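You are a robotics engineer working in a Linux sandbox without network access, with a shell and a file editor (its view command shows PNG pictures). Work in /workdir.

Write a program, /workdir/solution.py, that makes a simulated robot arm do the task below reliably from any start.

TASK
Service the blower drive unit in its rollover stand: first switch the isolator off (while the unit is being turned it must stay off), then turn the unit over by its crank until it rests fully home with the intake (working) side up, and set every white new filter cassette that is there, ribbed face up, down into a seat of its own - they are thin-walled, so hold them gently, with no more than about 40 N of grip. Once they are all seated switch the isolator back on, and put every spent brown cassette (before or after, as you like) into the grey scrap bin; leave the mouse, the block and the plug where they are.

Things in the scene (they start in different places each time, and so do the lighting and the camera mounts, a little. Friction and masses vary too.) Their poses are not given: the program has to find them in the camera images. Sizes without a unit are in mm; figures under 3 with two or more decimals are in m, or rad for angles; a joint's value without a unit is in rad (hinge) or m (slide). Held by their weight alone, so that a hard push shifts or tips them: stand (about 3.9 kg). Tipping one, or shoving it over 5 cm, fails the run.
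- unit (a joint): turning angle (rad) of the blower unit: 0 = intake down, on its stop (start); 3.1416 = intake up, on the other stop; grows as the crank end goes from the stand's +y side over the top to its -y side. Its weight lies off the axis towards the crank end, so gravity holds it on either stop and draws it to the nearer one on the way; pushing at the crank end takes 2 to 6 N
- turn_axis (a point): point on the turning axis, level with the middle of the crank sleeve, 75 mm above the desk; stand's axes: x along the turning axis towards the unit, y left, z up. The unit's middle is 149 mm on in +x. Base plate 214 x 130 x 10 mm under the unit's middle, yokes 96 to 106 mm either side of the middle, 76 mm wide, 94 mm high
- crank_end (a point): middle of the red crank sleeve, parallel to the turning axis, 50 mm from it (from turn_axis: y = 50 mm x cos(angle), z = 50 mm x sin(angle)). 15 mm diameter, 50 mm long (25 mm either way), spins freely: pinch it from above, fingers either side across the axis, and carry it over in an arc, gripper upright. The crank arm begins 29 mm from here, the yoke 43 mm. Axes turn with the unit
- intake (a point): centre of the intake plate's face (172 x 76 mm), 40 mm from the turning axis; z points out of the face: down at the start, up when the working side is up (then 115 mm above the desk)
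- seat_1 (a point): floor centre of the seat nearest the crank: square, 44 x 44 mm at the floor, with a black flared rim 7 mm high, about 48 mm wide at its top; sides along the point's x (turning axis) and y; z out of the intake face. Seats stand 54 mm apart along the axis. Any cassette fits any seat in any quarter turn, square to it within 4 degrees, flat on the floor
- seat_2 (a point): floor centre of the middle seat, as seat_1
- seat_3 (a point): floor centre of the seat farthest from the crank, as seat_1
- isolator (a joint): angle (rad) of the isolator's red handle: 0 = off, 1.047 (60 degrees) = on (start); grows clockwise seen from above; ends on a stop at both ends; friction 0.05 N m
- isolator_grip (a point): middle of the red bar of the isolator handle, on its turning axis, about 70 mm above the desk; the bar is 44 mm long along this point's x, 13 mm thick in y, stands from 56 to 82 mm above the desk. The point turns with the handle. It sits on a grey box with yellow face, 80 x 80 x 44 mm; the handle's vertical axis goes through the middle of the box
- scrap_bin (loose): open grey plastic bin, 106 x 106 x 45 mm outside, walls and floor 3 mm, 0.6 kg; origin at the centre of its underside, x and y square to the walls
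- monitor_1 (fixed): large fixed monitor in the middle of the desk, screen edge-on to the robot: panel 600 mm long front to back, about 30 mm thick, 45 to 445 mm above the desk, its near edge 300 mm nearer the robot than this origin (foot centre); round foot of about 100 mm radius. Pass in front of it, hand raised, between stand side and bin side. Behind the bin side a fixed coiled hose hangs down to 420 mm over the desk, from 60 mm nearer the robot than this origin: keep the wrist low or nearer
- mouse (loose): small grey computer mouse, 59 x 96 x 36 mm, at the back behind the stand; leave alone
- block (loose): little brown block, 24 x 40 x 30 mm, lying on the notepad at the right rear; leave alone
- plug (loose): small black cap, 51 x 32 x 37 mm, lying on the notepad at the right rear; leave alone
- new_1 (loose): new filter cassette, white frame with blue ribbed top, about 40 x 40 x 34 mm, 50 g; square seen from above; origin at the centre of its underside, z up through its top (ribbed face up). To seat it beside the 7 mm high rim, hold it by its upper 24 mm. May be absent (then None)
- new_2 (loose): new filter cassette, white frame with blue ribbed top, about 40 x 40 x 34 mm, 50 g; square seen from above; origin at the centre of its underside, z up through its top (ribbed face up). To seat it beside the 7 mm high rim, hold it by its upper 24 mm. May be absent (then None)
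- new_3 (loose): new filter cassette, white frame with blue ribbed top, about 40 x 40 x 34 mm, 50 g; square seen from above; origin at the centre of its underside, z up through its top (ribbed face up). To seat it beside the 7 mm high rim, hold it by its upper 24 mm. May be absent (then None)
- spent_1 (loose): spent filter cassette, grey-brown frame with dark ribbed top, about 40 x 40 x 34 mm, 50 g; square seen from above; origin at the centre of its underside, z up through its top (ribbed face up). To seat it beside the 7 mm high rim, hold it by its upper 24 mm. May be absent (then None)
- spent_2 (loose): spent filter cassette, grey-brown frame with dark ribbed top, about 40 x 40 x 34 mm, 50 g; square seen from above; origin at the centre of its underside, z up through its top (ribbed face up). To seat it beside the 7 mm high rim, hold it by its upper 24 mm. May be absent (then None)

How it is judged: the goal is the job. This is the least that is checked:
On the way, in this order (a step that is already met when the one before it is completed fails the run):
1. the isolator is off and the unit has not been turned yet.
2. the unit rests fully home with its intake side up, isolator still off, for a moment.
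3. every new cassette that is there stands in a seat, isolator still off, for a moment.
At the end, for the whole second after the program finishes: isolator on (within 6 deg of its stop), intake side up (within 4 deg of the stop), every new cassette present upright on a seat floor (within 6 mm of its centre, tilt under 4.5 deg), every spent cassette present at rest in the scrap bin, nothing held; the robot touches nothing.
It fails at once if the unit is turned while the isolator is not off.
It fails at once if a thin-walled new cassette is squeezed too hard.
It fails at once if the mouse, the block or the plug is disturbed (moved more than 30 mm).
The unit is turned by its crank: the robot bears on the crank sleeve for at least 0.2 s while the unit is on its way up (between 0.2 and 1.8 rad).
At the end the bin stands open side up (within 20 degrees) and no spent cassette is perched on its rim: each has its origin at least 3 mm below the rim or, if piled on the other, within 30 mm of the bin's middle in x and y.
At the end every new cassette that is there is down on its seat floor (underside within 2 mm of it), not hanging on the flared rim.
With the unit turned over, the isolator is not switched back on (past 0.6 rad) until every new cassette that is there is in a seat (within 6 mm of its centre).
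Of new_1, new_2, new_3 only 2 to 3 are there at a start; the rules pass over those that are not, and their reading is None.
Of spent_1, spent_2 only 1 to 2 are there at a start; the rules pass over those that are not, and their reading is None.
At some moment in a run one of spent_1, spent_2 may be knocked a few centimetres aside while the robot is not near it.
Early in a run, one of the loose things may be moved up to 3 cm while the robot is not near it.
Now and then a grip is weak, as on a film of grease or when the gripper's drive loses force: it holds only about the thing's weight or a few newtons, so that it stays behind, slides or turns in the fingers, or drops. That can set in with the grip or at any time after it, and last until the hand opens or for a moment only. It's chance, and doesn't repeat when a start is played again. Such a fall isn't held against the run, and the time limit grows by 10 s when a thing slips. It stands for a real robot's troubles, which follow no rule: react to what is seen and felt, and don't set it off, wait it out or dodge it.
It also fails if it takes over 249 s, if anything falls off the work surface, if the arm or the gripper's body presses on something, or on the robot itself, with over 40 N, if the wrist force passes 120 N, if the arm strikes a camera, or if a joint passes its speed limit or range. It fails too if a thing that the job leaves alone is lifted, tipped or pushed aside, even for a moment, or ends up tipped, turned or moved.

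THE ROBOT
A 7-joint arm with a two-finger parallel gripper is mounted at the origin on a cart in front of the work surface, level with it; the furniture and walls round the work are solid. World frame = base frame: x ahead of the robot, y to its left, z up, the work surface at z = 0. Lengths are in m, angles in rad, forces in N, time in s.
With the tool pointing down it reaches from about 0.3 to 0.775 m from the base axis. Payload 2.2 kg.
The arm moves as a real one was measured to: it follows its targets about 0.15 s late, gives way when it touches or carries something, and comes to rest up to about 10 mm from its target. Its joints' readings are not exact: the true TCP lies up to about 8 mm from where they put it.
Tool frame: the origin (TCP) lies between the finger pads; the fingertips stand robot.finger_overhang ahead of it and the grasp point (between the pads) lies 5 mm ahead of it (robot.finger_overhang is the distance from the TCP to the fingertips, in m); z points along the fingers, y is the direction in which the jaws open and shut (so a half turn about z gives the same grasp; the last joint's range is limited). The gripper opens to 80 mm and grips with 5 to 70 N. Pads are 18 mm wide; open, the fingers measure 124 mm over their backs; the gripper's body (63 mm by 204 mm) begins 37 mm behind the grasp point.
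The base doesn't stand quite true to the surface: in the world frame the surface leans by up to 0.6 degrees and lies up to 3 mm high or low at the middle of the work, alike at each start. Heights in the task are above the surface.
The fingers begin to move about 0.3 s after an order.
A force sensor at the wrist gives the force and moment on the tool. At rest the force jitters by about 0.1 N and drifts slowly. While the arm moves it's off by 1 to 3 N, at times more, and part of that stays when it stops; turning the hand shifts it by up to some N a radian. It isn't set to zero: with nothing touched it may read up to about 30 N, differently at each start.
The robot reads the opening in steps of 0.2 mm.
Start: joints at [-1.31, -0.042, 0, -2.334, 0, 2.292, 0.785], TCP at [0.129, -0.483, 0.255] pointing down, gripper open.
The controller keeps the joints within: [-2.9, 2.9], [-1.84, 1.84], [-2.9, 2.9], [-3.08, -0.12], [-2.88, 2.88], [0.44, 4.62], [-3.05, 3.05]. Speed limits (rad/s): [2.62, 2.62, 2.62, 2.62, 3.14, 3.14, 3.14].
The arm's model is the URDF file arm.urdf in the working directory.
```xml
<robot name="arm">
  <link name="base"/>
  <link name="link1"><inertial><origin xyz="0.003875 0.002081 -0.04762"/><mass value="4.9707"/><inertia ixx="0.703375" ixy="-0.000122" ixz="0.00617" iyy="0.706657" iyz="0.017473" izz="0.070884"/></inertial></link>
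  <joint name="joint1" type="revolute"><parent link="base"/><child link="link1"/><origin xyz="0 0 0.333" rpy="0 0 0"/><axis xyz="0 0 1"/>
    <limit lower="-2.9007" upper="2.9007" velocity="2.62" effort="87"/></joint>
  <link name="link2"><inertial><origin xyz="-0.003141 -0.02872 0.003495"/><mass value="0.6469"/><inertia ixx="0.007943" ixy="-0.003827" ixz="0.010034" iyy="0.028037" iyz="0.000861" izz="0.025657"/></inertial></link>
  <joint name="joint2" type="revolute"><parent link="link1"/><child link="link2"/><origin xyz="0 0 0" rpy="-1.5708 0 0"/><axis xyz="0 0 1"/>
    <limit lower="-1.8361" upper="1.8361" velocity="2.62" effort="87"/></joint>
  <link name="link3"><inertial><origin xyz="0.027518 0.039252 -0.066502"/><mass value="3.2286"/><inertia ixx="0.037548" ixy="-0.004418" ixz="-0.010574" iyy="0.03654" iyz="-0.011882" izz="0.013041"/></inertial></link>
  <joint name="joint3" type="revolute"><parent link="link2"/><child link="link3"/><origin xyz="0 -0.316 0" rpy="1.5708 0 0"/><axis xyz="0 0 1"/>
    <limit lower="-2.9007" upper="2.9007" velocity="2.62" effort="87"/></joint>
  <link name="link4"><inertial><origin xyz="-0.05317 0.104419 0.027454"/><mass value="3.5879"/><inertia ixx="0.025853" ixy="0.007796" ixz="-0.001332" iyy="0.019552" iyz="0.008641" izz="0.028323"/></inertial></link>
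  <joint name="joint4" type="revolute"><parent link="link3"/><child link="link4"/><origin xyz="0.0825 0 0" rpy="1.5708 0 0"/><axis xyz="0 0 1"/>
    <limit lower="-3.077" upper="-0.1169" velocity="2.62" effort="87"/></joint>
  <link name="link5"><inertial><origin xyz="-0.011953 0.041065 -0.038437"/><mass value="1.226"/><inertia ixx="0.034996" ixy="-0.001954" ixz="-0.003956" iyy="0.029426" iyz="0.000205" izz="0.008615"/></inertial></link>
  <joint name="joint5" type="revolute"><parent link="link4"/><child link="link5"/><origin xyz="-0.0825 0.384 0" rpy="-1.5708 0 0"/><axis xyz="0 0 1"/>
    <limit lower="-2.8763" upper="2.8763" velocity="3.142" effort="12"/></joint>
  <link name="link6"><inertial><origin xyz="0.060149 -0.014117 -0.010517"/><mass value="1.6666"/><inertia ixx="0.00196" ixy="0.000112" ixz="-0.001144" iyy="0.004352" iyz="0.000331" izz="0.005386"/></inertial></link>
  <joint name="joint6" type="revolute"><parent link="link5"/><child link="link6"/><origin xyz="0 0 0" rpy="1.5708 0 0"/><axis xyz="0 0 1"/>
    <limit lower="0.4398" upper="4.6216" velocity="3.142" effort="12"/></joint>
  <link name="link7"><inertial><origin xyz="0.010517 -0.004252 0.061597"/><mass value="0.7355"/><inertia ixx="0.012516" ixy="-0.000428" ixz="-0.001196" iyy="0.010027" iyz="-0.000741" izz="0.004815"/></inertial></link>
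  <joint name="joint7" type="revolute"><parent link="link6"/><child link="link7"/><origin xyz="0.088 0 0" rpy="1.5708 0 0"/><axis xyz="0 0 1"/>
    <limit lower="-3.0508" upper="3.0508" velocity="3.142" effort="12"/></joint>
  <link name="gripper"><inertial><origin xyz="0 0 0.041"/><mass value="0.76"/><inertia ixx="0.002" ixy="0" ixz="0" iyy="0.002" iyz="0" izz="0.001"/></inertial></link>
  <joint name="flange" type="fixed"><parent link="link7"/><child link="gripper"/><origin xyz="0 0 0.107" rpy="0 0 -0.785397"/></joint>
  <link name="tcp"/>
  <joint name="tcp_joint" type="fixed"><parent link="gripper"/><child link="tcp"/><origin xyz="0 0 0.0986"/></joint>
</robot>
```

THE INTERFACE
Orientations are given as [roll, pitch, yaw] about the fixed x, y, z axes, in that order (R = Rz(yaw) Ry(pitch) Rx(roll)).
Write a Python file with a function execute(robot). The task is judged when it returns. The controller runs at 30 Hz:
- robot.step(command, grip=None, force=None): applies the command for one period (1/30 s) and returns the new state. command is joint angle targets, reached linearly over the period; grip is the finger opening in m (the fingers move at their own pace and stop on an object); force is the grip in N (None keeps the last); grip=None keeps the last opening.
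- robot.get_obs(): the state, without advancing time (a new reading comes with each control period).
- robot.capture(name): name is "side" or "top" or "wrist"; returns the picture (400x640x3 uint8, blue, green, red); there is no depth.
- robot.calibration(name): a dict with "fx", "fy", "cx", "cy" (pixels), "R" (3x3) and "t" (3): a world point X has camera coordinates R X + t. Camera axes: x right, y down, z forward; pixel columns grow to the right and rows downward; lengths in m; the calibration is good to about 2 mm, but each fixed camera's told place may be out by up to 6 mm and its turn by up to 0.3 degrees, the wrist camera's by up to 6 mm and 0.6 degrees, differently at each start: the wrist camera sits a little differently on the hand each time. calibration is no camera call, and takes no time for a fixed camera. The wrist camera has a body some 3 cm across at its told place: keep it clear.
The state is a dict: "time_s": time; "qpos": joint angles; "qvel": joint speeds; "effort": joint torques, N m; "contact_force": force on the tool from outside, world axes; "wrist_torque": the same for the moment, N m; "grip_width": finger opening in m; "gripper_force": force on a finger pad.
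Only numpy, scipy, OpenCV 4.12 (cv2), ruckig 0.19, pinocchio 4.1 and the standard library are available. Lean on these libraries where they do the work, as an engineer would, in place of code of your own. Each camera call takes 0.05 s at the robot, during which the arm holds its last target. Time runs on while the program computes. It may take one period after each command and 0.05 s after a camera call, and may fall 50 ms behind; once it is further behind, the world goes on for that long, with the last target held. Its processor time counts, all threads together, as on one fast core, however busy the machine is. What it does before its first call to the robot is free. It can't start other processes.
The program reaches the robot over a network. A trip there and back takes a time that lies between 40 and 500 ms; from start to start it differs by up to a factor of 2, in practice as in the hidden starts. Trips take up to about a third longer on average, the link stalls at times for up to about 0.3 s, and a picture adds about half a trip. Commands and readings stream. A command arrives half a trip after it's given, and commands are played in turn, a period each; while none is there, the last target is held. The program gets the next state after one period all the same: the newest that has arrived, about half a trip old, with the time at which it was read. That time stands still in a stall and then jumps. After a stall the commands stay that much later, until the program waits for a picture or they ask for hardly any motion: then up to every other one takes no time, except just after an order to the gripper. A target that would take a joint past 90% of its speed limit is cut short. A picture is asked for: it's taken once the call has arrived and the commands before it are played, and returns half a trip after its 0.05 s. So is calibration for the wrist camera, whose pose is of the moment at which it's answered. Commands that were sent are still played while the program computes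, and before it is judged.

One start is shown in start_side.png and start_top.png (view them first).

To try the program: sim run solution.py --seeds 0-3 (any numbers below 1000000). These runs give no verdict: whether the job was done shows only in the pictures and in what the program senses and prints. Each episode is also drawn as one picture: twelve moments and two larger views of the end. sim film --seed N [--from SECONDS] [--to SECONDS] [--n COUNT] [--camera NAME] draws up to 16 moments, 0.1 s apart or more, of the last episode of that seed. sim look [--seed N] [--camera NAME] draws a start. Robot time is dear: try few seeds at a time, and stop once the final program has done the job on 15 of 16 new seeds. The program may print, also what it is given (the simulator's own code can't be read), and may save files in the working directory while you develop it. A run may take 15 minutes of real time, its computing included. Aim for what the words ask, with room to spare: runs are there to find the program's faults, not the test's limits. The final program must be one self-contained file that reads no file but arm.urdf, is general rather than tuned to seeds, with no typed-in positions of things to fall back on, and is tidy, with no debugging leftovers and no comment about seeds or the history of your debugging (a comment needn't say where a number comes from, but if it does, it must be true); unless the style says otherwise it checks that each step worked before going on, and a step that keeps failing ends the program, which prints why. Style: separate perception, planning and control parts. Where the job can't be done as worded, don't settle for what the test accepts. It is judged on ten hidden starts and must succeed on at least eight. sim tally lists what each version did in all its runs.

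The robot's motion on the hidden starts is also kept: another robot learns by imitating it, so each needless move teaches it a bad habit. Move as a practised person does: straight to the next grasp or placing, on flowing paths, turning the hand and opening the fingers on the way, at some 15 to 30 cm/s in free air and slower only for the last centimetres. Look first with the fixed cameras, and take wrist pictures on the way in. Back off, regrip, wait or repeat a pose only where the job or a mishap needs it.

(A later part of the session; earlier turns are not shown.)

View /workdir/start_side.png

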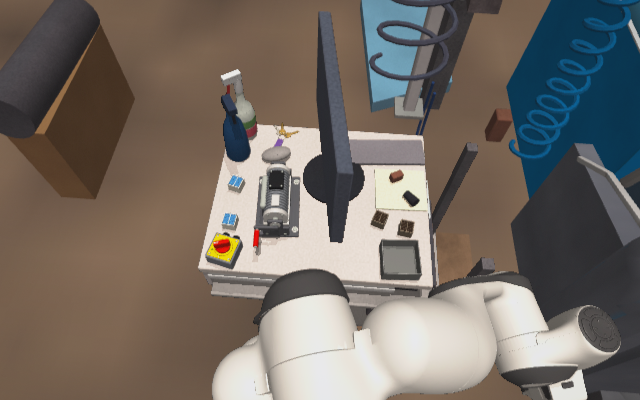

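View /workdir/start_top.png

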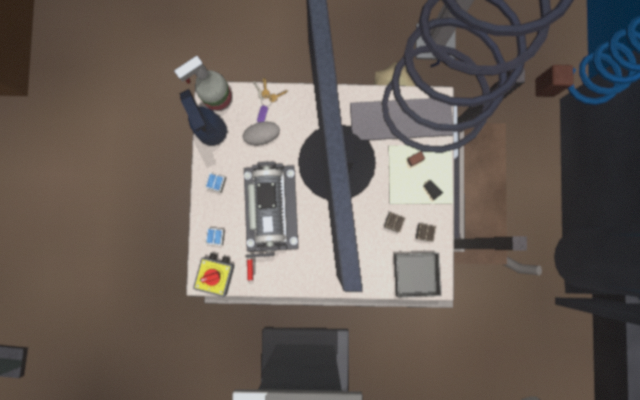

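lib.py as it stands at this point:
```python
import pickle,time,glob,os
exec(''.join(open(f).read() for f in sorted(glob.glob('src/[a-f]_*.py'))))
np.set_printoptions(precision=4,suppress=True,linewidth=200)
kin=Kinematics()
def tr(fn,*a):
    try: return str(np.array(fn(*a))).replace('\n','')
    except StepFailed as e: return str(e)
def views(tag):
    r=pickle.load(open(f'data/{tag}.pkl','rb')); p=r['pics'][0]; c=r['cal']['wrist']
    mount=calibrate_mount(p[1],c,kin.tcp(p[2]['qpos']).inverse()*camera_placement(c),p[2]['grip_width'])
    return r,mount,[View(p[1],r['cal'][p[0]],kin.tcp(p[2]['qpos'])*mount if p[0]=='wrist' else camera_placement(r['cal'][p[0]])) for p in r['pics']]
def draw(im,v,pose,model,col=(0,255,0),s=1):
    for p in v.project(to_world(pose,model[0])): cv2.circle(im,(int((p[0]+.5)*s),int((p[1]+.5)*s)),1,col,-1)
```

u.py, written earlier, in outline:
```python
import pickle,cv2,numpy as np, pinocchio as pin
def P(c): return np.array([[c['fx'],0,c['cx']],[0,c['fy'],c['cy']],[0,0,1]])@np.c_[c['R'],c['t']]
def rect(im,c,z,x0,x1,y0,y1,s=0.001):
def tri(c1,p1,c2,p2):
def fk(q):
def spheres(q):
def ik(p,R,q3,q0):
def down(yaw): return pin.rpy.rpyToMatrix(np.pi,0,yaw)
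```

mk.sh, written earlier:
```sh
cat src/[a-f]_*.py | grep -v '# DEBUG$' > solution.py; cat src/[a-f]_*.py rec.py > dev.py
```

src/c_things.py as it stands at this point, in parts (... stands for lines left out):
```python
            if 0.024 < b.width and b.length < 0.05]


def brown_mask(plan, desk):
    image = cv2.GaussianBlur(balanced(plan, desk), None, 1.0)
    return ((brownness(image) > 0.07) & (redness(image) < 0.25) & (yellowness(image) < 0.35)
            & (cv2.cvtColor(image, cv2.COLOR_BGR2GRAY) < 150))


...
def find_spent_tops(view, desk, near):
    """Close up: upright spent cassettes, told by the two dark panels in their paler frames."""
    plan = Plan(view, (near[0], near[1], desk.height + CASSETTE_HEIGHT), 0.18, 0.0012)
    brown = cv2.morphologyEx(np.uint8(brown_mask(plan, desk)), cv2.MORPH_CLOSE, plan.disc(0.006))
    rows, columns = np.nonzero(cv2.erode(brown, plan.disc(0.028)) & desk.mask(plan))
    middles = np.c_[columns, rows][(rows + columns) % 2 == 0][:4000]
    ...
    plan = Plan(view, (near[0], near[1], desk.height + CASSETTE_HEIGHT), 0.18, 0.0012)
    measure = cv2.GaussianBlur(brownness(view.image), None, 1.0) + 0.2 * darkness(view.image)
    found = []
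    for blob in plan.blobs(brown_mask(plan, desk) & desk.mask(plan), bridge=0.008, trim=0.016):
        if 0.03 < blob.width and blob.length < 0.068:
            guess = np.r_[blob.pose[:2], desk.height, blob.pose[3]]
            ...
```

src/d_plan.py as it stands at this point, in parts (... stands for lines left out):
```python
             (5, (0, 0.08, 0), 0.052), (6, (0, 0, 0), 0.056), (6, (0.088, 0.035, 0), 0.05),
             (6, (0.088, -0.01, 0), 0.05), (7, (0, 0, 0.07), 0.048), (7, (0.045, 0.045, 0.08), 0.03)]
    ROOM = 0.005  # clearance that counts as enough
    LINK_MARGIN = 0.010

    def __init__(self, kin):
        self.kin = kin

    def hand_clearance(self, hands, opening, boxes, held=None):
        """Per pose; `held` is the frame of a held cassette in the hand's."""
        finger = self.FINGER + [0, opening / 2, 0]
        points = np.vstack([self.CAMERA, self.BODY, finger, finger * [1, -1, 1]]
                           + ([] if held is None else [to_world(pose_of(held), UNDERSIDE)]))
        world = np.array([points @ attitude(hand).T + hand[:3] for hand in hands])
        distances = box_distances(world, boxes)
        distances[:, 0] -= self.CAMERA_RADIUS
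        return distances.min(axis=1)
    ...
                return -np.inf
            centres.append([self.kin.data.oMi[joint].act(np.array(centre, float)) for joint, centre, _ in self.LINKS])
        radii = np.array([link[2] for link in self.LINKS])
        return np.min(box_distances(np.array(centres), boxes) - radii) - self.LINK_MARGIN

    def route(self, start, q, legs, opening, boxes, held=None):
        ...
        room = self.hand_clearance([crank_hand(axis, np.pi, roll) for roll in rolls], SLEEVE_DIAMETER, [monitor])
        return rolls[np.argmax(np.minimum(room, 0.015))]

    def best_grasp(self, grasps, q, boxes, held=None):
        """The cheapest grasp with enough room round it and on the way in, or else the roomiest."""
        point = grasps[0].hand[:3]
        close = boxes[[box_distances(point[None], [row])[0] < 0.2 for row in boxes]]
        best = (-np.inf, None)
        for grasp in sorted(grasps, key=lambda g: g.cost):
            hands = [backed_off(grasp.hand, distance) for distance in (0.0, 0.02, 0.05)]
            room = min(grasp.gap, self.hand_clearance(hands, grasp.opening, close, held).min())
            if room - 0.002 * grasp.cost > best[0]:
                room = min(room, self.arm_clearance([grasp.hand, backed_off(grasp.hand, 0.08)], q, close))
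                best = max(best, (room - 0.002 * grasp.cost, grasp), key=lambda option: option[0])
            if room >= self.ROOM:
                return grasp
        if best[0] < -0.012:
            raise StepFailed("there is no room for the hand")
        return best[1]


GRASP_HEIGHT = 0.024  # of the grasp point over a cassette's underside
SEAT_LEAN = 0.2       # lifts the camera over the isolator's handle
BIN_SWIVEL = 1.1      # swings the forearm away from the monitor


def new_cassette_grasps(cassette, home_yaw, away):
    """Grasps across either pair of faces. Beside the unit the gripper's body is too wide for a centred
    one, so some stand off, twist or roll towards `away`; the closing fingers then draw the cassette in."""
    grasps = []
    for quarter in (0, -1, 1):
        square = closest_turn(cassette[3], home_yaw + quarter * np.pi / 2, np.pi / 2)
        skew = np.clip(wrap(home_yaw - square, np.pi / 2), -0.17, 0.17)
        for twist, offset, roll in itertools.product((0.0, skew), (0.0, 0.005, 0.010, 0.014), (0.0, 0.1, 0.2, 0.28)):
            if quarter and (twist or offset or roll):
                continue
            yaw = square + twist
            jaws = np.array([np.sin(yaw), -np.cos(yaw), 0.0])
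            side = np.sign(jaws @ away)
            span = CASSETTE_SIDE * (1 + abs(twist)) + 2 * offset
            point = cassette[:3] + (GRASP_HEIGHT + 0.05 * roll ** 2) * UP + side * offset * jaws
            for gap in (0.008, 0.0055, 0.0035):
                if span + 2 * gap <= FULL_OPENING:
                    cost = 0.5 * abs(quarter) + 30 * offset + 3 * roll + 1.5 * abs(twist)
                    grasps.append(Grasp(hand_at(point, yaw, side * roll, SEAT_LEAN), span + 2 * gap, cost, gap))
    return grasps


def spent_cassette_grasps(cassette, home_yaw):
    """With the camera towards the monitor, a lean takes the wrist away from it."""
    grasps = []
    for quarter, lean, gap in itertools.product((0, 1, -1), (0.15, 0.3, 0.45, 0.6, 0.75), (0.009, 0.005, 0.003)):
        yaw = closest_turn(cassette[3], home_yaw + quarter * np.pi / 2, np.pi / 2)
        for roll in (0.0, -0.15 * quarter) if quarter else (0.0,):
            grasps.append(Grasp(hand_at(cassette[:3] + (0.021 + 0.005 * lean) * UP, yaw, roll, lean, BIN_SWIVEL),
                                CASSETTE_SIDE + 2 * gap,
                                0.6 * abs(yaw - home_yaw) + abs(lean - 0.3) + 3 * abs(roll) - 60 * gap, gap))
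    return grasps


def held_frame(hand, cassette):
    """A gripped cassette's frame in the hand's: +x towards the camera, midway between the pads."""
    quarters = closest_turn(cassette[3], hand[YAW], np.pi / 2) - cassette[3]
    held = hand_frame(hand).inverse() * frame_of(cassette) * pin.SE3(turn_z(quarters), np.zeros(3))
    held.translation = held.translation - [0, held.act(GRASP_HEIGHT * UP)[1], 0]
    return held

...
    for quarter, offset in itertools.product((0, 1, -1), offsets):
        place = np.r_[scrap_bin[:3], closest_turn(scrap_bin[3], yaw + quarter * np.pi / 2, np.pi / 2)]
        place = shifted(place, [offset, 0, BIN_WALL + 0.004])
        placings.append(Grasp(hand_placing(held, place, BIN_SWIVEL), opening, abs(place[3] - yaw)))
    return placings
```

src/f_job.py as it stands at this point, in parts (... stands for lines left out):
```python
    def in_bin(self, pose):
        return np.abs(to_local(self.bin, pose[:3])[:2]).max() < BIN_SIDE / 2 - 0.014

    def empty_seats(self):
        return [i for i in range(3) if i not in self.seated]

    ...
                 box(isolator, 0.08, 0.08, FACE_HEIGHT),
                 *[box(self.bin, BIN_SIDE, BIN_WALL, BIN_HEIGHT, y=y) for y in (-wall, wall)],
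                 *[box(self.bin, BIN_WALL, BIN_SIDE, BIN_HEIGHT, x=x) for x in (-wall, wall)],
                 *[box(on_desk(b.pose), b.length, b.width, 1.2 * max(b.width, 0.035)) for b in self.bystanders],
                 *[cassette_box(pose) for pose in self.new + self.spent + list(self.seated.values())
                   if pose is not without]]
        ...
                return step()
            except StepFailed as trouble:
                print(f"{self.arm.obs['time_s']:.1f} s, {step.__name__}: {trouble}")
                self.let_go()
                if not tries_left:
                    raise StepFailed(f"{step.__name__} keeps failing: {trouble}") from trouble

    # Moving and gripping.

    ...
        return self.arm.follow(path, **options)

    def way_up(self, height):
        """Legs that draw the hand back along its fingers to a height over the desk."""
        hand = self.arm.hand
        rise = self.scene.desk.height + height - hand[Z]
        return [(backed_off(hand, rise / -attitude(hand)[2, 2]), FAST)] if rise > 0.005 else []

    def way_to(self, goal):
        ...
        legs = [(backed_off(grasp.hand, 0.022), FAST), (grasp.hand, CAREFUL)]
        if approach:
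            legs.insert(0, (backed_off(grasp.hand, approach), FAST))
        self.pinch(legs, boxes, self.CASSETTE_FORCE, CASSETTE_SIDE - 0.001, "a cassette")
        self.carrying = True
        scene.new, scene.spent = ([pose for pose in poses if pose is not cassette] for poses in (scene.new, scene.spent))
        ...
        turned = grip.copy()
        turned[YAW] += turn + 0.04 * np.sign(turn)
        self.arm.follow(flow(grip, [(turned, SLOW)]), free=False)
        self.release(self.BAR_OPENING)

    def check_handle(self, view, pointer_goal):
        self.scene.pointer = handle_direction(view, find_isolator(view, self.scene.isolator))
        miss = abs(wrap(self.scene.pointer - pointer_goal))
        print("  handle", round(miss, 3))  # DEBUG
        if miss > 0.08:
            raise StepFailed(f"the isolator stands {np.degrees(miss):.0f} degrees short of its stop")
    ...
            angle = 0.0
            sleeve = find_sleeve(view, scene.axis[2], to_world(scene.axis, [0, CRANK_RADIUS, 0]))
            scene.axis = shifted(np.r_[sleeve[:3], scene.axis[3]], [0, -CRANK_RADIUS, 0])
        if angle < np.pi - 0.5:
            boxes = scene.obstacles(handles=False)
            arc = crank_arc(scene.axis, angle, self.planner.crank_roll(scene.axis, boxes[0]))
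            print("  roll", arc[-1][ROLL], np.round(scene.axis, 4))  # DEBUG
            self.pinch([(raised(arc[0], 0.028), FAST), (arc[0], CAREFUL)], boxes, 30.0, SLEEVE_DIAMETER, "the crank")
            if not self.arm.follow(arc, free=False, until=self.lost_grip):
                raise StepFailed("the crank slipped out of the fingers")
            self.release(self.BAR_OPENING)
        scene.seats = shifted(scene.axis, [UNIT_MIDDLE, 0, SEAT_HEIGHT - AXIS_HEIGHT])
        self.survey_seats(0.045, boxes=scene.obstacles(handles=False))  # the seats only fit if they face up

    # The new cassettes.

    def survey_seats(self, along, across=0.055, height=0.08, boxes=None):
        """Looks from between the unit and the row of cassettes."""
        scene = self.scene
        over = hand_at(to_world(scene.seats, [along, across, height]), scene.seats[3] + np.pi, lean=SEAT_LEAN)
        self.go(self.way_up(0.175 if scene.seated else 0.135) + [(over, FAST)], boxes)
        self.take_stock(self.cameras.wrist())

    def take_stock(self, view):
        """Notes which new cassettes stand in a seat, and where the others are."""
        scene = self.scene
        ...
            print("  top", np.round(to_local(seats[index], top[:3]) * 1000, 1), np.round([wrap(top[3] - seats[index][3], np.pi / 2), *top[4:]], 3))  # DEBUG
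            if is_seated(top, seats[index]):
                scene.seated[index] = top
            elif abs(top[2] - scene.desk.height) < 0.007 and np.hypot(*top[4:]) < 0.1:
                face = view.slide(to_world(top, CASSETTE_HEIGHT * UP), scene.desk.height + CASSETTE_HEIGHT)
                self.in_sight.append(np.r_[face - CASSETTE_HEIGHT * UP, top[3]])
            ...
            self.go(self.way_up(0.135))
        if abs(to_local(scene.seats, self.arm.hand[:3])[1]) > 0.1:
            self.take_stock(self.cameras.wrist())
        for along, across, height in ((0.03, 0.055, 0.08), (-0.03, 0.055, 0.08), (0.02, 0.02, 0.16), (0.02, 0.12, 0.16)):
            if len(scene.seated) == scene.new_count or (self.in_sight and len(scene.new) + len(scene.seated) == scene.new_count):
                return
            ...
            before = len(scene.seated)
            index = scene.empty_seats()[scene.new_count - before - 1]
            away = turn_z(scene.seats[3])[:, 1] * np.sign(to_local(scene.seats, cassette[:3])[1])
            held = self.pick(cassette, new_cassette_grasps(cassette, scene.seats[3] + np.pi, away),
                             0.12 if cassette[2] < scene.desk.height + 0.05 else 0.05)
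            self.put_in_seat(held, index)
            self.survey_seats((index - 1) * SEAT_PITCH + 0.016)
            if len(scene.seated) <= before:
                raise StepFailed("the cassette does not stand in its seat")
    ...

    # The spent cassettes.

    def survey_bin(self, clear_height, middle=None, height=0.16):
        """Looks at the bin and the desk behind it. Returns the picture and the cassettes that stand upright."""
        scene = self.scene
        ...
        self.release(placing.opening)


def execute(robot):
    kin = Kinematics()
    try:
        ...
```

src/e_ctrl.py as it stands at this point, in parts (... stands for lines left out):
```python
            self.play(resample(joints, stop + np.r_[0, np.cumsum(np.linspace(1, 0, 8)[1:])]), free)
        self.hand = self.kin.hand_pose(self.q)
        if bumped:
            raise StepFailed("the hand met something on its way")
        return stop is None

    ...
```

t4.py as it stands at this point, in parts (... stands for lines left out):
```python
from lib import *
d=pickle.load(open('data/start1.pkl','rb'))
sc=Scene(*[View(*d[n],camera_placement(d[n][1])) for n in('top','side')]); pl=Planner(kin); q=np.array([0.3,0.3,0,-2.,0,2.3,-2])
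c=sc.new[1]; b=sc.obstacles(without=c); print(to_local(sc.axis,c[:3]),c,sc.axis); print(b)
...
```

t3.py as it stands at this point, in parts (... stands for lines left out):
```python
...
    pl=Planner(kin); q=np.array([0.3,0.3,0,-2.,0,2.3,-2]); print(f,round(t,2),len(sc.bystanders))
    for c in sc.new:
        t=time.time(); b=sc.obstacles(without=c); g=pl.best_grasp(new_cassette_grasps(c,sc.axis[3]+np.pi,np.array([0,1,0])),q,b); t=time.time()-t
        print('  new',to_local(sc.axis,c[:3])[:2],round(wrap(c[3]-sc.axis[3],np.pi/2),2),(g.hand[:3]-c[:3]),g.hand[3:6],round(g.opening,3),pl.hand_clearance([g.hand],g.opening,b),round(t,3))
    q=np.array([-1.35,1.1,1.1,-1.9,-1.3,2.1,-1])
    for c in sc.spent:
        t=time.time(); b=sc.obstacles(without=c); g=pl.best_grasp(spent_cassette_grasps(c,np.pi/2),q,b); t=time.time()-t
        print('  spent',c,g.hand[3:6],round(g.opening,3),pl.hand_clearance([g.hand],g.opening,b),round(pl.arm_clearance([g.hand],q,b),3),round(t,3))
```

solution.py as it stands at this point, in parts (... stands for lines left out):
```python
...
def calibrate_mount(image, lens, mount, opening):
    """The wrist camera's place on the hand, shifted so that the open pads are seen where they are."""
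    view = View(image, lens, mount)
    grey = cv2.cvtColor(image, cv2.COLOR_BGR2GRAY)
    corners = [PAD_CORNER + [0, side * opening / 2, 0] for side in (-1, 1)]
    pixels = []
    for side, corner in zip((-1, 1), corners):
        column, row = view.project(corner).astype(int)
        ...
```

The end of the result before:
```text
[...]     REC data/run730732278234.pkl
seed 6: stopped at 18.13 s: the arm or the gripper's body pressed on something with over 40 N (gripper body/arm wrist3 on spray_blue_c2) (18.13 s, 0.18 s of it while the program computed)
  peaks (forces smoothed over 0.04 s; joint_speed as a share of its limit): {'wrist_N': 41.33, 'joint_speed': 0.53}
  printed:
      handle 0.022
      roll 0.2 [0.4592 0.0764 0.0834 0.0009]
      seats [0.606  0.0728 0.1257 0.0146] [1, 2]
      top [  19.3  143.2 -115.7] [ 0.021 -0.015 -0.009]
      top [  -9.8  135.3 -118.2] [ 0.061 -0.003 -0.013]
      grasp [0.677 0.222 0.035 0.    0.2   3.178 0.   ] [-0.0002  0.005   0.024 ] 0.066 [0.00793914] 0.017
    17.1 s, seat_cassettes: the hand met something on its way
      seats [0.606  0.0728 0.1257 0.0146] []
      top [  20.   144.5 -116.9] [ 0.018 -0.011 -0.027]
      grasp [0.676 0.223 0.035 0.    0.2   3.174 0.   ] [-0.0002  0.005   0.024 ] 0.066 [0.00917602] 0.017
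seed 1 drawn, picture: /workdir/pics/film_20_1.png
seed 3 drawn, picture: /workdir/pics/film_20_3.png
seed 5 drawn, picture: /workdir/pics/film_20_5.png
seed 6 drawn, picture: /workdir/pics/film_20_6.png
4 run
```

```bash
cd /workdir; cat > t4.py <<'E'
from lib import *
from u import tri
d=pickle.load(open('data/start0.pkl','rb')); c1=d['top'][1];c2=d['side'][1]
f=lambda a,b: tri(c1,(160+a[0]/3,50+a[1]/3),c2,(170+b[0]/3,60+b[1]/3))
print(f((95,125),(108,155)),f((138,232),(128,205)))
r,mount,V=views('r3_1'); sc=Scene(V[1],V[2]); sc.desk.height=.0108
i=[i for i,v in enumerate(V) if i>2 and r['pics'][i][0]=='wrist' and v.origin[1]<-.1][0]
plan=Plan(V[i],(.5,-.27,.045),.18,.0012); m=brown_mask(plan,sc.desk)
a=np.hstack([plan.image,balanced(plan,sc.desk),np.dstack([m*255]*3).astype(np.uint8)])
b=np.hstack([cv2.resize(d[n][0][y:y+100,x:x+100],None,fx=4.5,fy=4.5,interpolation=cv2.INTER_CUBIC) for n,x,y in(('top',170,50),('side',180,85))])
cv2.imwrite('pics/a.png',cv2.resize(np.vstack([a,b]),None,fx=1.6,fy=1.6))
print(find_spent_tops(V[i],sc.desk,(.5,-.27)))
E
python t4.py; sim film --seed 5 --from 9 --to 19 --n 12 --camera top
```

View /workdir/pics/a.png

```text
[0.8441 0.2553 0.2111] [0.7621 0.2209 0.2279]
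[array([ 0.5765, -0.2313,  0.0111,  1.3951]), array([ 0.5343, -0.269 ,  0.0101,  1.9577])]
picture: /workdir/pics/part_0_5.png
```

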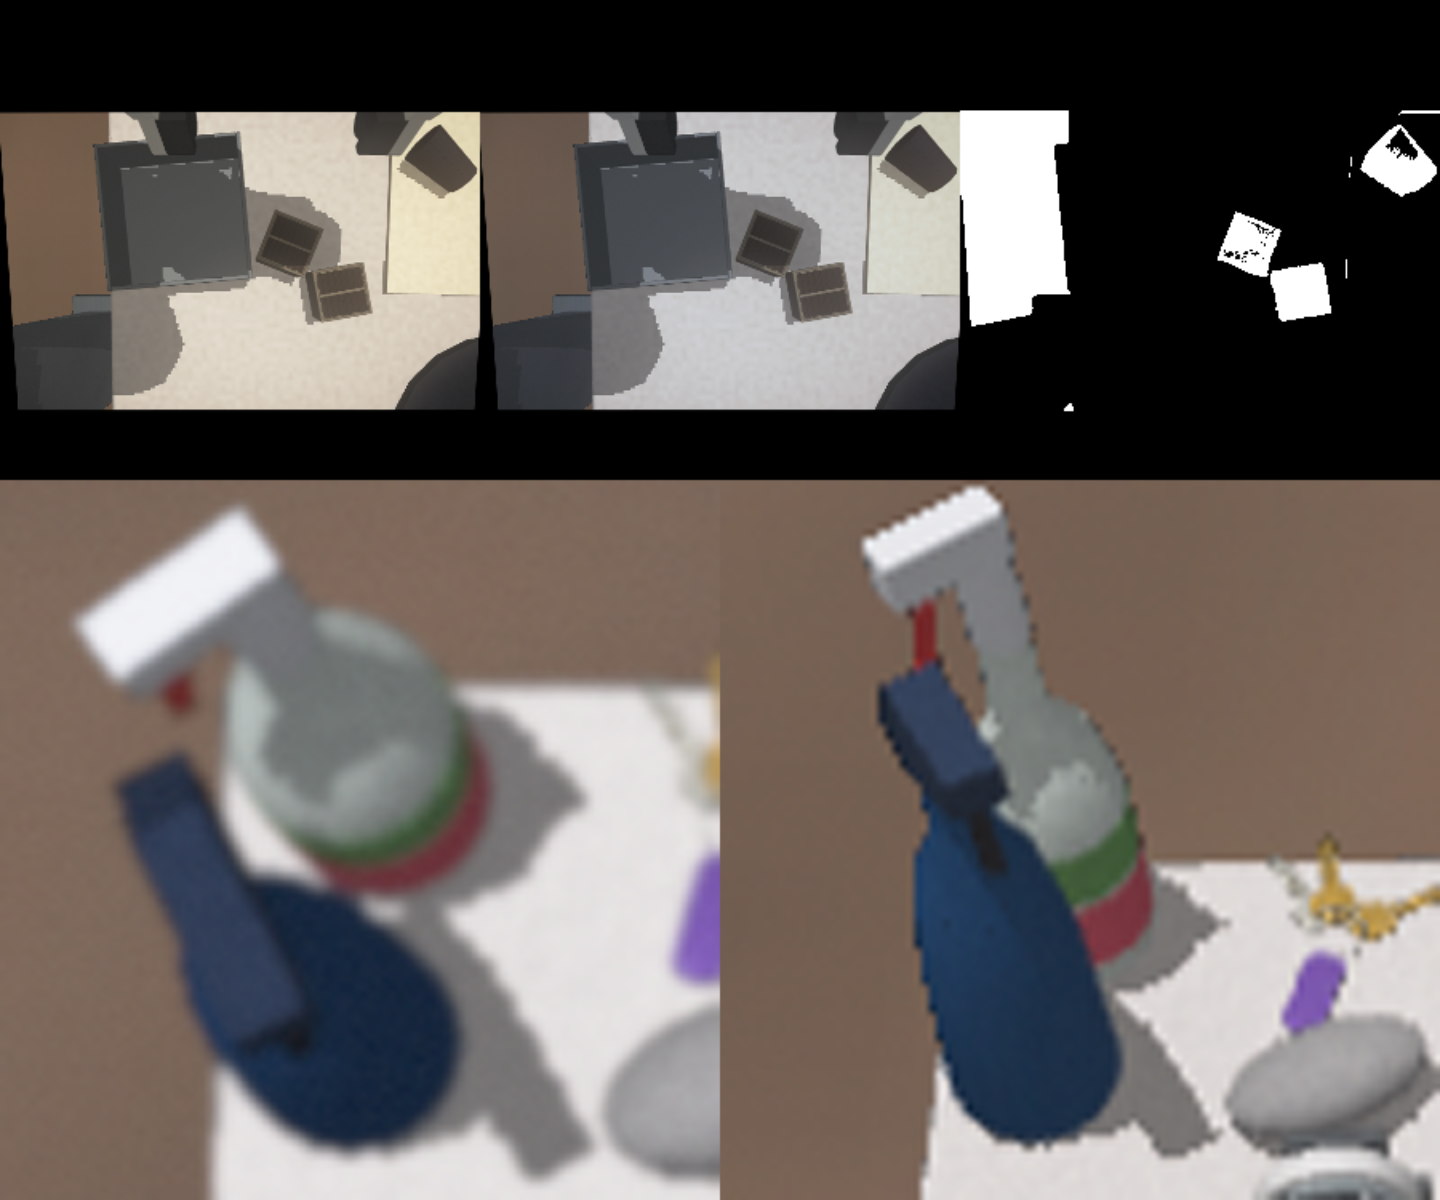

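```bash
cd /workdir; python - <<'E'
def rep(a,b):
    global s
    assert a in s,a
    s=s.replace(a,b)
s=open('src/c_things.py').read()
rep('''    return ((brownness(image) > 0.07) & (redness(image) < 0.25) & (yellowness(image) < 0.35)
            & (cv2.cvtColor(image, cv2.COLOR_BGR2GRAY) < 150))''','''    grey = cv2.cvtColor(image, cv2.COLOR_BGR2GRAY)
    least = np.where(grey < 85, least_in_shade, 0.07)
    return (brownness(image) > least) & (grey < 150) & (redness(image) < 0.25) & (yellowness(image) < 0.35)''')
rep("def brown_mask(plan, desk):","def brown_mask(plan, desk, least_in_shade=0.07):")
rep("np.uint8(brown_mask(plan, desk)), cv2.MORPH_CLOSE","np.uint8(brown_mask(plan, desk, 0.01)), cv2.MORPH_CLOSE")
rep("plan.blobs(brown_mask(plan, desk) & desk.mask(plan), bridge=0.008","plan.blobs(brown_mask(plan, desk, 0.04) & desk.mask(plan), bridge=0.008")
open('src/c_things.py','w').write(s)

s=open('src/d_plan.py').read()
a=s.index("    def best_grasp("); b=s.index("GRASP_HEIGHT =")
s=s[:a]+'''    def best_grasp(self, grasps, q, boxes, held=None):
        """The cheapest grasp with enough room round it and on the way down, or else the roomiest."""
        close = boxes[[box_distances(grasps[0].hand[None, :3], [row])[0] < 0.25 for row in boxes]]
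        grasps = sorted(grasps, key=lambda grasp: grasp.cost)
        best = (-np.inf, None)
        for batch in (grasps[i:i + 16] for i in range(0, len(grasps), 16)):
            hands = [raised(grasp.hand, rise) for grasp in batch for rise in (0.0, 0.025, 0.06, 0.11)]
            rooms = self.hand_clearance(hands, np.repeat([grasp.opening for grasp in batch], 4), close, held)
            for grasp, room in zip(batch, rooms.reshape(-1, 4).min(axis=1)):
                room = min(room, grasp.gap)
                if room - 0.002 * grasp.cost > best[0] or room >= self.ROOM:
                    room = min(room, self.arm_clearance([grasp.hand, raised(grasp.hand, 0.09)], q, close))
                    best = max(best, (room - 0.002 * grasp.cost, grasp), key=lambda option: option[0])
                if room >= self.ROOM:
                    return grasp
        if best[0] < -0.012:
            raise StepFailed("there is no room for the hand")
        return best[1]


'''+s[b:]
a=s.index("        finger = self.FINGER +"); b=s.index("        distances = box_distances(world")
s=s[:a]+'''        rigid = np.vstack([self.CAMERA, self.BODY] + ([] if held is None else [to_world(pose_of(held), UNDERSIDE)]))
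        world = []
        for hand, width in zip(hands, np.broadcast_to(opening, len(hands))):
            finger = self.FINGER + [0, width / 2, 0]
            world.append(np.vstack([rigid, finger, finger * [1, -1, 1]]) @ attitude(hand).T + hand[:3])
'''+s[b:]
rep("box_distances(world, boxes)","box_distances(np.array(world), boxes)")
rep("LINK_MARGIN = 0.010\n","")
rep("        self.kin = kin\n","        self.kin = kin\n        self.link_margin = 0.008\n")
rep("self.LINK_MARGIN","self.link_margin")
s=s.replace("enough\n    \n","enough\n\n")
rep("SEAT_LEAN = 0.2       # lifts the camera over the isolator's handle\n","")
a=s.index("def new_cassette_grasps"); b=s.index("def held_frame")
s=s[:a]+'''def new_cassette_grasps(cassette, home_yaw, away):
    """Grasps across either pair of faces. Beside the unit the gripper's body is too wide for a centred
    one, so some stand off, twist or roll towards `away`; the closing fingers then draw the cassette in.
    A lean lifts the camera over the isolator's handle."""
    square = closest_turn(cassette[3], home_yaw, np.pi / 2)
    skew = np.clip(home_yaw - square, -0.17, 0.17)
    across = itertools.product([0], (0.0, skew) if abs(skew) > 0.08 else [0.0], (0.0, 0.005, 0.010, 0.014),
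                               (0.0, 0.1, 0.2, 0.28), (0.1, 0.22, 0.0))
    along = itertools.product((-1, 1), [0.0], [0.0], [0.0], (0.1, 0.3))
    grasps = []
    for quarter, twist, offset, roll, lean in itertools.chain(across, along):
        yaw = square + twist + quarter * np.pi / 2
        jaws = np.array([np.sin(yaw), -np.cos(yaw), 0.0])
        side = np.sign(jaws @ away)
        span = CASSETTE_SIDE * (1 + abs(twist)) + 2 * offset
        point = cassette[:3] + (GRASP_HEIGHT + 0.05 * roll ** 2) * UP + side * offset * jaws
        widest = min(0.008, (FULL_OPENING - span) / 2)
        for gap in (widest, 0.004) if quarter or not (offset or roll) else [widest]:
            if gap > 0.003:
                cost = 0.8 * abs(quarter) + 30 * offset + 3 * roll + 1.5 * abs(twist) + 0.5 * abs(lean - 0.1)
                grasps.append(Grasp(hand_at(point, yaw, side * roll, lean), span + 2 * gap, cost, gap))
    return grasps


def spent_cassette_grasps(cassette, hand_yaw):
    """With the camera towards the monitor, a lean takes the wrist away from it; a quarter turn on, a roll does."""
    grasps = []
    for quarter, gap in itertools.product((0, 1, -1), (0.009, 0.005, 0.003)):
        yaw = closest_turn(cassette[3], (1 + quarter) * np.pi / 2, np.pi / 2)
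        tilts = (itertools.product((0.0, -0.15 * quarter, -0.3 * quarter), (0.15, 0.0)) if quarter
                 else itertools.product([0.0], (0.3, 0.15, 0.45, 0.6, 0.75)))
        for roll, lean in tilts:
            cost = 0.5 * abs(yaw - hand_yaw) + 0.3 * abs(quarter) + abs(lean - 0.25) + 2 * abs(roll) - 40 * gap
            point = cassette[:3] + (0.021 + 0.005 * lean + 0.02 * abs(roll)) * UP
            grasps.append(Grasp(hand_at(point, yaw, roll, lean, BIN_SWIVEL), CASSETTE_SIDE + 2 * gap, cost, gap))
    return grasps


'''+s[b:]
rep("opening, abs(place[3] - yaw)))","opening, abs(place[3] - yaw) + abs(offset)))")
open('src/d_plan.py','w').write(s)

s=open('src/f_job.py').read()
rep("1.2 * max(b.width, 0.035))","0.26 if b.width > 0.075 else 0.04)")
rep('''        """Legs that draw the hand back along its fingers to a height over the desk."""
        hand = self.arm.hand
        rise = self.scene.desk.height + height - hand[Z]
        return [(backed_off(hand, rise / -attitude(hand)[2, 2]), FAST)] if rise > 0.005 else []''','''        """Legs straight up to a height over the desk, if the hand is below it."""
        rise = self.scene.desk.height + height - self.arm.hand[Z]
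        return [(raised(self.arm.hand, rise), FAST)] if rise > 0.005 else []''')
a=s.index("    def pick("); b=s.index("        self.pinch(legs, boxes, self.CASSETTE_FORCE")
s=s[:a]+'''    def plan_grasp(self, cassette, grasps):
        return self.planner.best_grasp(grasps, self.arm.q, self.scene.obstacles(without=cassette))

    def pick(self, cassette, grasp, approach):
        """Grips a cassette, coming down from `approach` above it. Returns its frame in the hand's."""
        scene = self.scene
        boxes = scene.obstacles(without=cassette)
        print("  grasp", np.round(grasp.hand, 3), np.round(grasp.hand[:3] - cassette[:3], 4), round(grasp.opening, 3), self.planner.hand_clearance([grasp.hand], grasp.opening, boxes), round(self.planner.arm_clearance([grasp.hand], self.arm.q, boxes), 3))  # DEBUG
        self.open_to(grasp.opening)
        legs = [(raised(grasp.hand, 0.022), FAST), (grasp.hand, CAREFUL)]
        if flat_distance(self.arm.hand, grasp.hand) > 0.02 or abs(self.arm.hand[YAW] - grasp.hand[YAW]) > 0.3:
            legs.insert(0, (raised(grasp.hand, approach), FAST))
'''+s[b:]
rep("held = self.pick(cassette, new_cassette_grasps(cassette, scene.seats[3] + np.pi, away),\n                             0.12 if","grasp = self.plan_grasp(cassette, new_cassette_grasps(cassette, scene.seats[3] + np.pi, away))\n            held = self.pick(cassette, grasp, 0.115 if")
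rep("scene.seats[3] + np.pi, lean=SEAT_LEAN)","scene.seats[3] + np.pi, lean=0.15)")
rep("abs(top[2] - scene.desk.height) < 0.007 and","abs(top[2] - scene.desk.height) < 0.015 and")
rep('''            self.release(self.BAR_OPENING)
        scene.seats = shifted(scene.axis, [UNIT_MIDDLE, 0, SEAT_HEIGHT - AXIS_HEIGHT])
        self.survey_seats(0.045, boxes=scene.obstacles(handles=False))  # the seats only fit if they face up
''','''            self.release(self.BAR_OPENING)
            legs = [(backed_off(self.arm.hand, 0.065), FAST)]
        scene.seats = shifted(scene.axis, [UNIT_MIDDLE, 0, SEAT_HEIGHT - AXIS_HEIGHT])
        self.go(legs + [(self.survey_hand(0.05), FAST)], scene.obstacles(handles=False))
        self.take_stock(self.cameras.wrist())  # the seats only fit if they face up
''')
rep("        if angle < np.pi - 0.5:\n","        legs = []\n        if angle < np.pi - 0.5:\n")
a=s.index("    def survey_seats("); b=s.index("    def take_stock(")
s=s[:a]+'''    def survey_hand(self, along, across=0.055, height=0.085):
        """Between the unit and the row of cassettes, where the camera sees both."""
        seats = self.scene.seats
        return hand_at(to_world(seats, [along, across, height]), seats[3] + np.pi, lean=0.15)

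    def survey_seats(self, *place):
        self.go(self.way_up(0.175) + [(self.survey_hand(*place), FAST)])
        self.take_stock(self.cameras.wrist())

'''+s[b:]
rep("((0.03, 0.055, 0.08), (-0.03, 0.055, 0.08), (0.02, 0.02, 0.16), (0.02, 0.12, 0.16))","((0.03, 0.055, 0.085), (-0.03, 0.055, 0.085), (0.02, 0.02, 0.16), (0.02, 0.12, 0.16))")
rep("SEAT_PITCH + 0.016)","SEAT_PITCH + 0.02)")
a=s.index("    def survey_bin("); b=s.index("def execute(")
s=s[:a]+'''    def bin_side_hand(self, middle, height):
        """Where the camera sees the desk round `middle`."""
        scene = self.scene
        return hand_at((middle[0], min(middle[1] - 0.04, scene.monitor[Y] - 0.17), scene.desk.height + height),
                       np.pi / 2, lean=0.3, swivel=BIN_SWIVEL)

    def spent_tops(self, view):
        tops = find_spent_tops(view, self.scene.desk, view.lift([[320, 200]], self.scene.desk.height)[0])
        print("  spent", np.round(tops, 4).tolist())  # DEBUG
        return tops

    def arrive_at_bin(self):
        scene = self.scene
        scene.refresh_bin_side(self.cameras.fixed("top"))
        places = np.array([scene.bin] + scene.spent)[:, :2]
        self.open_to(0.058)
        self.go(self.way_up(0.12) + self.way_to(self.bin_side_hand((places.min(axis=0) + places.max(axis=0)) / 2, 0.16)))
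        view = self.cameras.wrist()
        tops = self.spent_tops(view)
        shifts = [top[:2] - nearest(scene.spent, top)[:2] for top in tops if scene.spent]
        shifts = [shift for shift in shifts if np.linalg.norm(shift) < 0.02]
        if shifts:
            scene.align(np.mean(shifts, axis=0))
        was = scene.bin  # DEBUG
        try:
            scene.bin = fit_bin(view, scene.bin, (5, 3) if shifts else (14, 5, 3))
        except StepFailed as trouble:
            print(f"{trouble} closely; going by the top camera")
        print("  bin", np.round(scene.bin, 4), np.round(scene.bin - was, 4), np.round(shifts, 4).tolist())  # DEBUG
        scene.spent = tops
        scene.spent_count = min(max(scene.spent_count, len(tops)), 2)

    def look_for_spent(self):
        """After a mishap: looks over a wider patch, also for a cassette that has fallen on its side."""
        scene = self.scene
        self.open_to(0.058)
        for offset, height in (([0.07, 0.01], 0.17), ([0.09, 0.05], 0.22), ([0.06, -0.04], 0.22)):
            middle = scene.bin[:2] + offset
            self.go(self.way_up(0.09) + [(self.bin_side_hand(middle, height), FAST)])
            view = self.cameras.wrist()
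            scene.spent = self.spent_tops(view)
            for pose in find_brown_boxes(view, scene.desk, middle):
                if (len(scene.spent) < scene.spent_count and all(flat_distance(pose, top) > 0.03 for top in scene.spent)
                        and all(flat_distance(pose, b.pose) > 0.035 for b in scene.bystanders)):
                    scene.spent.append(pose)
            self.scrapped = max(self.scrapped, len(scene.spent) - len(scene.waiting()))
            if scene.waiting() or self.scrapped >= scene.spent_count:
                return
        raise StepFailed("a spent cassette is nowhere to be seen")

    def easiest_spent(self):
        """The waiting cassette with the best grasp, and that grasp."""
        options = []
        for cassette in self.scene.waiting():
            try:
                options.append((cassette, self.plan_grasp(cassette, spent_cassette_grasps(cassette, self.arm.hand[YAW]))))
            except StepFailed:
                continue
        if not options:
            raise StepFailed("there is no room to grasp a spent cassette")
        return min(options, key=lambda option: option[1].cost)

    def scrap_cassettes(self):
        scene = self.scene
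        if self.arm.hand[Y] > scene.monitor[Y]:
            self.arrive_at_bin()
        else:
            self.look_for_spent()
        while scene.waiting() or self.scrapped < scene.spent_count:
            if not scene.waiting():
                self.look_for_spent()
                continue
            self.put_in_bin(self.pick(*self.easiest_spent(), approach=0.07))
            # One picture on the way out: from over the next cassette, or else from over the bin.
            legs = self.way_up(0.085 if scene.waiting() else 0.14)
            if scene.waiting():
                legs.append((raised(self.easiest_spent()[1].hand, 0.115), FAST))
            self.go(legs)
            view = self.cameras.wrist()
            tops = self.spent_tops(view)
            scene.spent = tops + [pose for pose in scene.spent if scene.in_bin(pose)
                                  and all(flat_distance(pose, top) > 0.03 for top in tops)]
            self.scrapped = len(scene.spent) - len(scene.waiting())

    def put_in_bin(self, held):
        scene = self.scene
        offsets = [0.0] if scene.spent_count == 1 else [-0.0235, 0.0235, -0.0255, 0.0255]
        placing = self.planner.best_grasp(bin_placings(held, scene.bin, self.arm.hand[YAW], 0.051, offsets),
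                                          self.arm.q, scene.obstacles(), held)
        print("  place", np.round(placing.hand, 3).tolist(), self.planner.hand_clearance([placing.hand], placing.opening, scene.obstacles(), held))  # DEBUG
        above = raised(placing.hand, BIN_HEIGHT + 0.012)
        self.go(self.way_up(above[Z] - scene.desk.height) + [(above, FAST), (placing.hand, 0.1)], held=held,
                until=lambda: self.lost_grip() or self.landed())
        self.arm.wait(0.1)
        if self.lost_grip() or self.arm.actual()[Z] - placing.hand[Z] > 0.025:
            raise StepFailed("the cassette did not reach the bin's floor in the fingers")
        self.release(placing.opening)
        scene.spent.append(pose_of(hand_frame(placing.hand) * held)[:4])


'''+s[b:]
rep('''    def empty_seats(self):''','''    def waiting(self):
        return [pose for pose in self.spent if not self.in_bin(pose)]

    def empty_seats(self):''')
rep("                self.let_go()\n","                self.let_go()\n                if isinstance(trouble, Bumped):\n                    self.planner.link_margin += 0.006\n")
open('src/f_job.py','w').write(s)
s=open('src/a_head.py').read()
rep('''def wrap(''','''class Bumped(StepFailed):
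    """The hand met something that was not expected."""


def wrap(''')
open('src/a_head.py','w').write(s)
s=open('src/e_ctrl.py').read()
rep('raise StepFailed("the hand met','raise Bumped("the hand met')
open('src/e_ctrl.py','w').write(s)
E
sed -i 's/spent_cassette_grasps(c,np.pi\/2)/spent_cassette_grasps(c,np.pi\/2)/; s/pl.hand_clearance(\[g.hand\],g.opening,b),round(t,3))/pl.hand_clearance([g.hand],g.opening,b),round(pl.arm_clearance([g.hand],q,b),3),round(t,3))/' t3.py; sh mk.sh; python t3.py
cat > t6.py <<'E'
from lib import *
d=pickle.load(open('data/start1.pkl','rb')); sc=Scene(*[View(*d[n],camera_placement(d[n][1])) for n in('top','side')]); pl=Planner(kin)
q=np.array([-1.35,1.1,1.1,-1.9,-1.3,2.1,-1]); sc.spent=[]; b=sc.obstacles()
for y in np.arange(-.15,-.37,-.02):
    row=[]
    for x in np.arange(.44,.68,.03):
        w=[]
        for yaw in (0,.4,.8,1.2):
            c=np.array([x,y,0,yaw])
            if box_distances(c[None,:3]+[0,0,.02],b[2:])[0]<.027 or sc.in_bin(c): continue
            try:
                g=pl.best_grasp(spent_cassette_grasps(c,np.pi/2),q,b); w.append(min(pl.hand_clearance([g.hand],g.opening,b)[0],pl.arm_clearance([g.hand],q,b)))
            except StepFailed: w.append(-.099)
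        row.append('%4d'%(1000*min(w)) if w else '   .')
    print(round(y,2),*row)
E
python t6.py
```

```text
data/start0.pkl 0.22 7
  new [0.2305 0.1344] 0.08 [-0.0017  0.0139  0.024 ] [0.     0.1    3.2659] 0.08 [0.0065] 0.011 0.025
  new [0.097  0.1394] 0.07 [-0.0011  0.0099  0.024 ] [0.     0.1    3.2522] 0.076 [0.0078] 0.063 0.013
  new [0.1596 0.1296] 0.24 [-0.0038  0.0135  0.0245] [0.1    0.22   3.4199] 0.08 [0.0054] 0.063 0.036
  spent [ 0.5626 -0.2262  0.      1.249 ] [0.    0.3   1.249] 0.058 [0.0053] 0.036 0.008
data/start1.pkl 0.2 6
  new [0.0844 0.1451] -0.17 [0.    0.    0.024] [0.     0.1    3.2119] 0.063 [0.0051] 0.062 0.013
  new [0.2239 0.1242] -0.3 [0.0031 0.0136 0.0279] [0.28   0.     2.9148] 0.08 [0.0045] 0.015 0.052
  spent [ 0.5689 -0.2145  0.      1.3521] [0.     0.3    1.3521] 0.058 [0.0092] 0.035 0.009
  spent [ 0.5413 -0.2951  0.      1.249 ] [0.     0.15   2.8198] 0.058 [0.0119] 0.068 0.012
data/start2.pkl 0.2 7
  new [0.0898 0.1368] 0.05 [-0.0009  0.01    0.024 ] [0.     0.1    3.2323] 0.076 [0.0055] 0.064 0.015
  new [0.2296 0.1305] 0.07 [-0.0015  0.0139  0.0245] [0.1    0.1    3.2522] 0.08 [0.0071] 0.015 0.027
  new [0.1565 0.1315] -0.04 [0.     0.014  0.0245] [0.1    0.1    3.1416] 0.08 [0.0083] 0.074 0.022
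  spent [ 0.5727 -0.2245  0.      1.3734] [0.     0.15   1.3734] 0.058 [0.0087] 0.019 0.01
data/start3.pkl 0.2 5
  new [0.0785 0.148 ] 0.05 [0.    0.    0.024] [0.     0.1    3.2323] 0.056 [0.0067] 0.059 0.009
  new [0.2152 0.1326] 0.21 [-0.0034  0.0136  0.0245] [0.1    0.1    3.3866] 0.08 [0.0071] 0.023 0.038
  spent [ 0.5698 -0.2366  0.     -1.4289] [0.     0.3    1.7127] 0.058 [0.0099] 0.048 0.008
  spent [ 0.5619 -0.3098  0.     -1.3258] [0.     0.3    1.8158] 0.058 [0.0085] 0.069 0.008
data/start4.pkl 0.19 5
  new [0.1495 0.1448] -0.28 [0.0027 0.0096 0.024 ] [0.     0.1    2.8633] 0.076 [0.0079] 0.067 0.01
  new [0.0875 0.1436] -0.01 [0.    0.005 0.024] [0.     0.1    3.1416] 0.066 [0.0084] 0.061 0.006
  new [0.2173 0.1373] -0.2 [0.0027 0.0137 0.024 ] [0.     0.1    2.9442] 0.08 [0.0055] 0.007 0.015
  spent [ 0.563  -0.308   0.     -1.5708] [0.     0.3    1.5708] 0.058 [0.0103] 0.07 0.005
data/start5.pkl 0.14 6
  new [0.2236 0.1433] 0.09 [-0.0008  0.0049  0.024 ] [0.     0.1    3.3067] 0.066 [0.0062] 0.011 0.009
  new [0.0851 0.1412] -0.32 [0.0034 0.0136 0.024 ] [0.     0.     2.8966] 0.08 [0.005] 0.053 0.015
  spent [ 0.546 -0.31   0.    -1.249] [0.     0.3    1.8925] 0.058 [0.0085] 0.07 0.006
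data/start6.pkl 0.14 7
  new [0.2204 0.146 ] -0.0 [0.    0.    0.024] [0.     0.     3.1416] 0.056 [0.0058] 0.026 0.007
  new [0.0824 0.1356] -0.0 [0.    0.01  0.024] [0.     0.1    3.1416] 0.076 [0.0054] 0.062 0.006
  spent [ 0.5419 -0.2233  0.     -0.3218] [-0.15    0.15    2.8198] 0.058 [0.0085] 0.021 0.013
  spent [ 0.5715 -0.3085  0.     -0.3218] [0.    0.3   1.249] 0.058 [0.0054] 0.072 0.005
data/start7.pkl 0.14 7
  new [0.2228 0.1386] 0.07 [-0.0011  0.0099  0.024 ] [0.     0.1    3.2522] 0.076 [0.0069] 0.008 0.012
  new [0.0864 0.1326] -0.04 [0.    0.014 0.024] [0.     0.1    3.1416] 0.08 [0.0052] 0.063 0.009
  spent [ 0.5567 -0.2317  0.     -1.4601] [0.15   0.15   0.1107] 0.058 [0.0085] 0.026 0.016
  spent [ 0.566  -0.313   0.      1.3258] [0.     0.15   1.3258] 0.058 [0.0086] 0.073 0.006
-0.15  -99  -99   -9  -11  -99  -99  -99  -99   -9
-0.17   -1    0    0   -9   -5   -1    2    6    6
-0.19    1    1    0    0    5    5    5   11    9
-0.21    .    .    .    3    5    6    8    9    8
-0.23    .    .    .    5    8    5    8    8    9
-0.25    .    .    .    0    8    5    8    8    8
-0.27    .    .    .    2    7    8    5    8    5
-0.29    .    .    .    3    5    6    3    .    .
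-0.31    .    .    .    5    6    6    .    .    .
-0.33    .    .    .    7    6    5    .    .    .
-0.35    .    .    .    5    9    7    .    .    3
```

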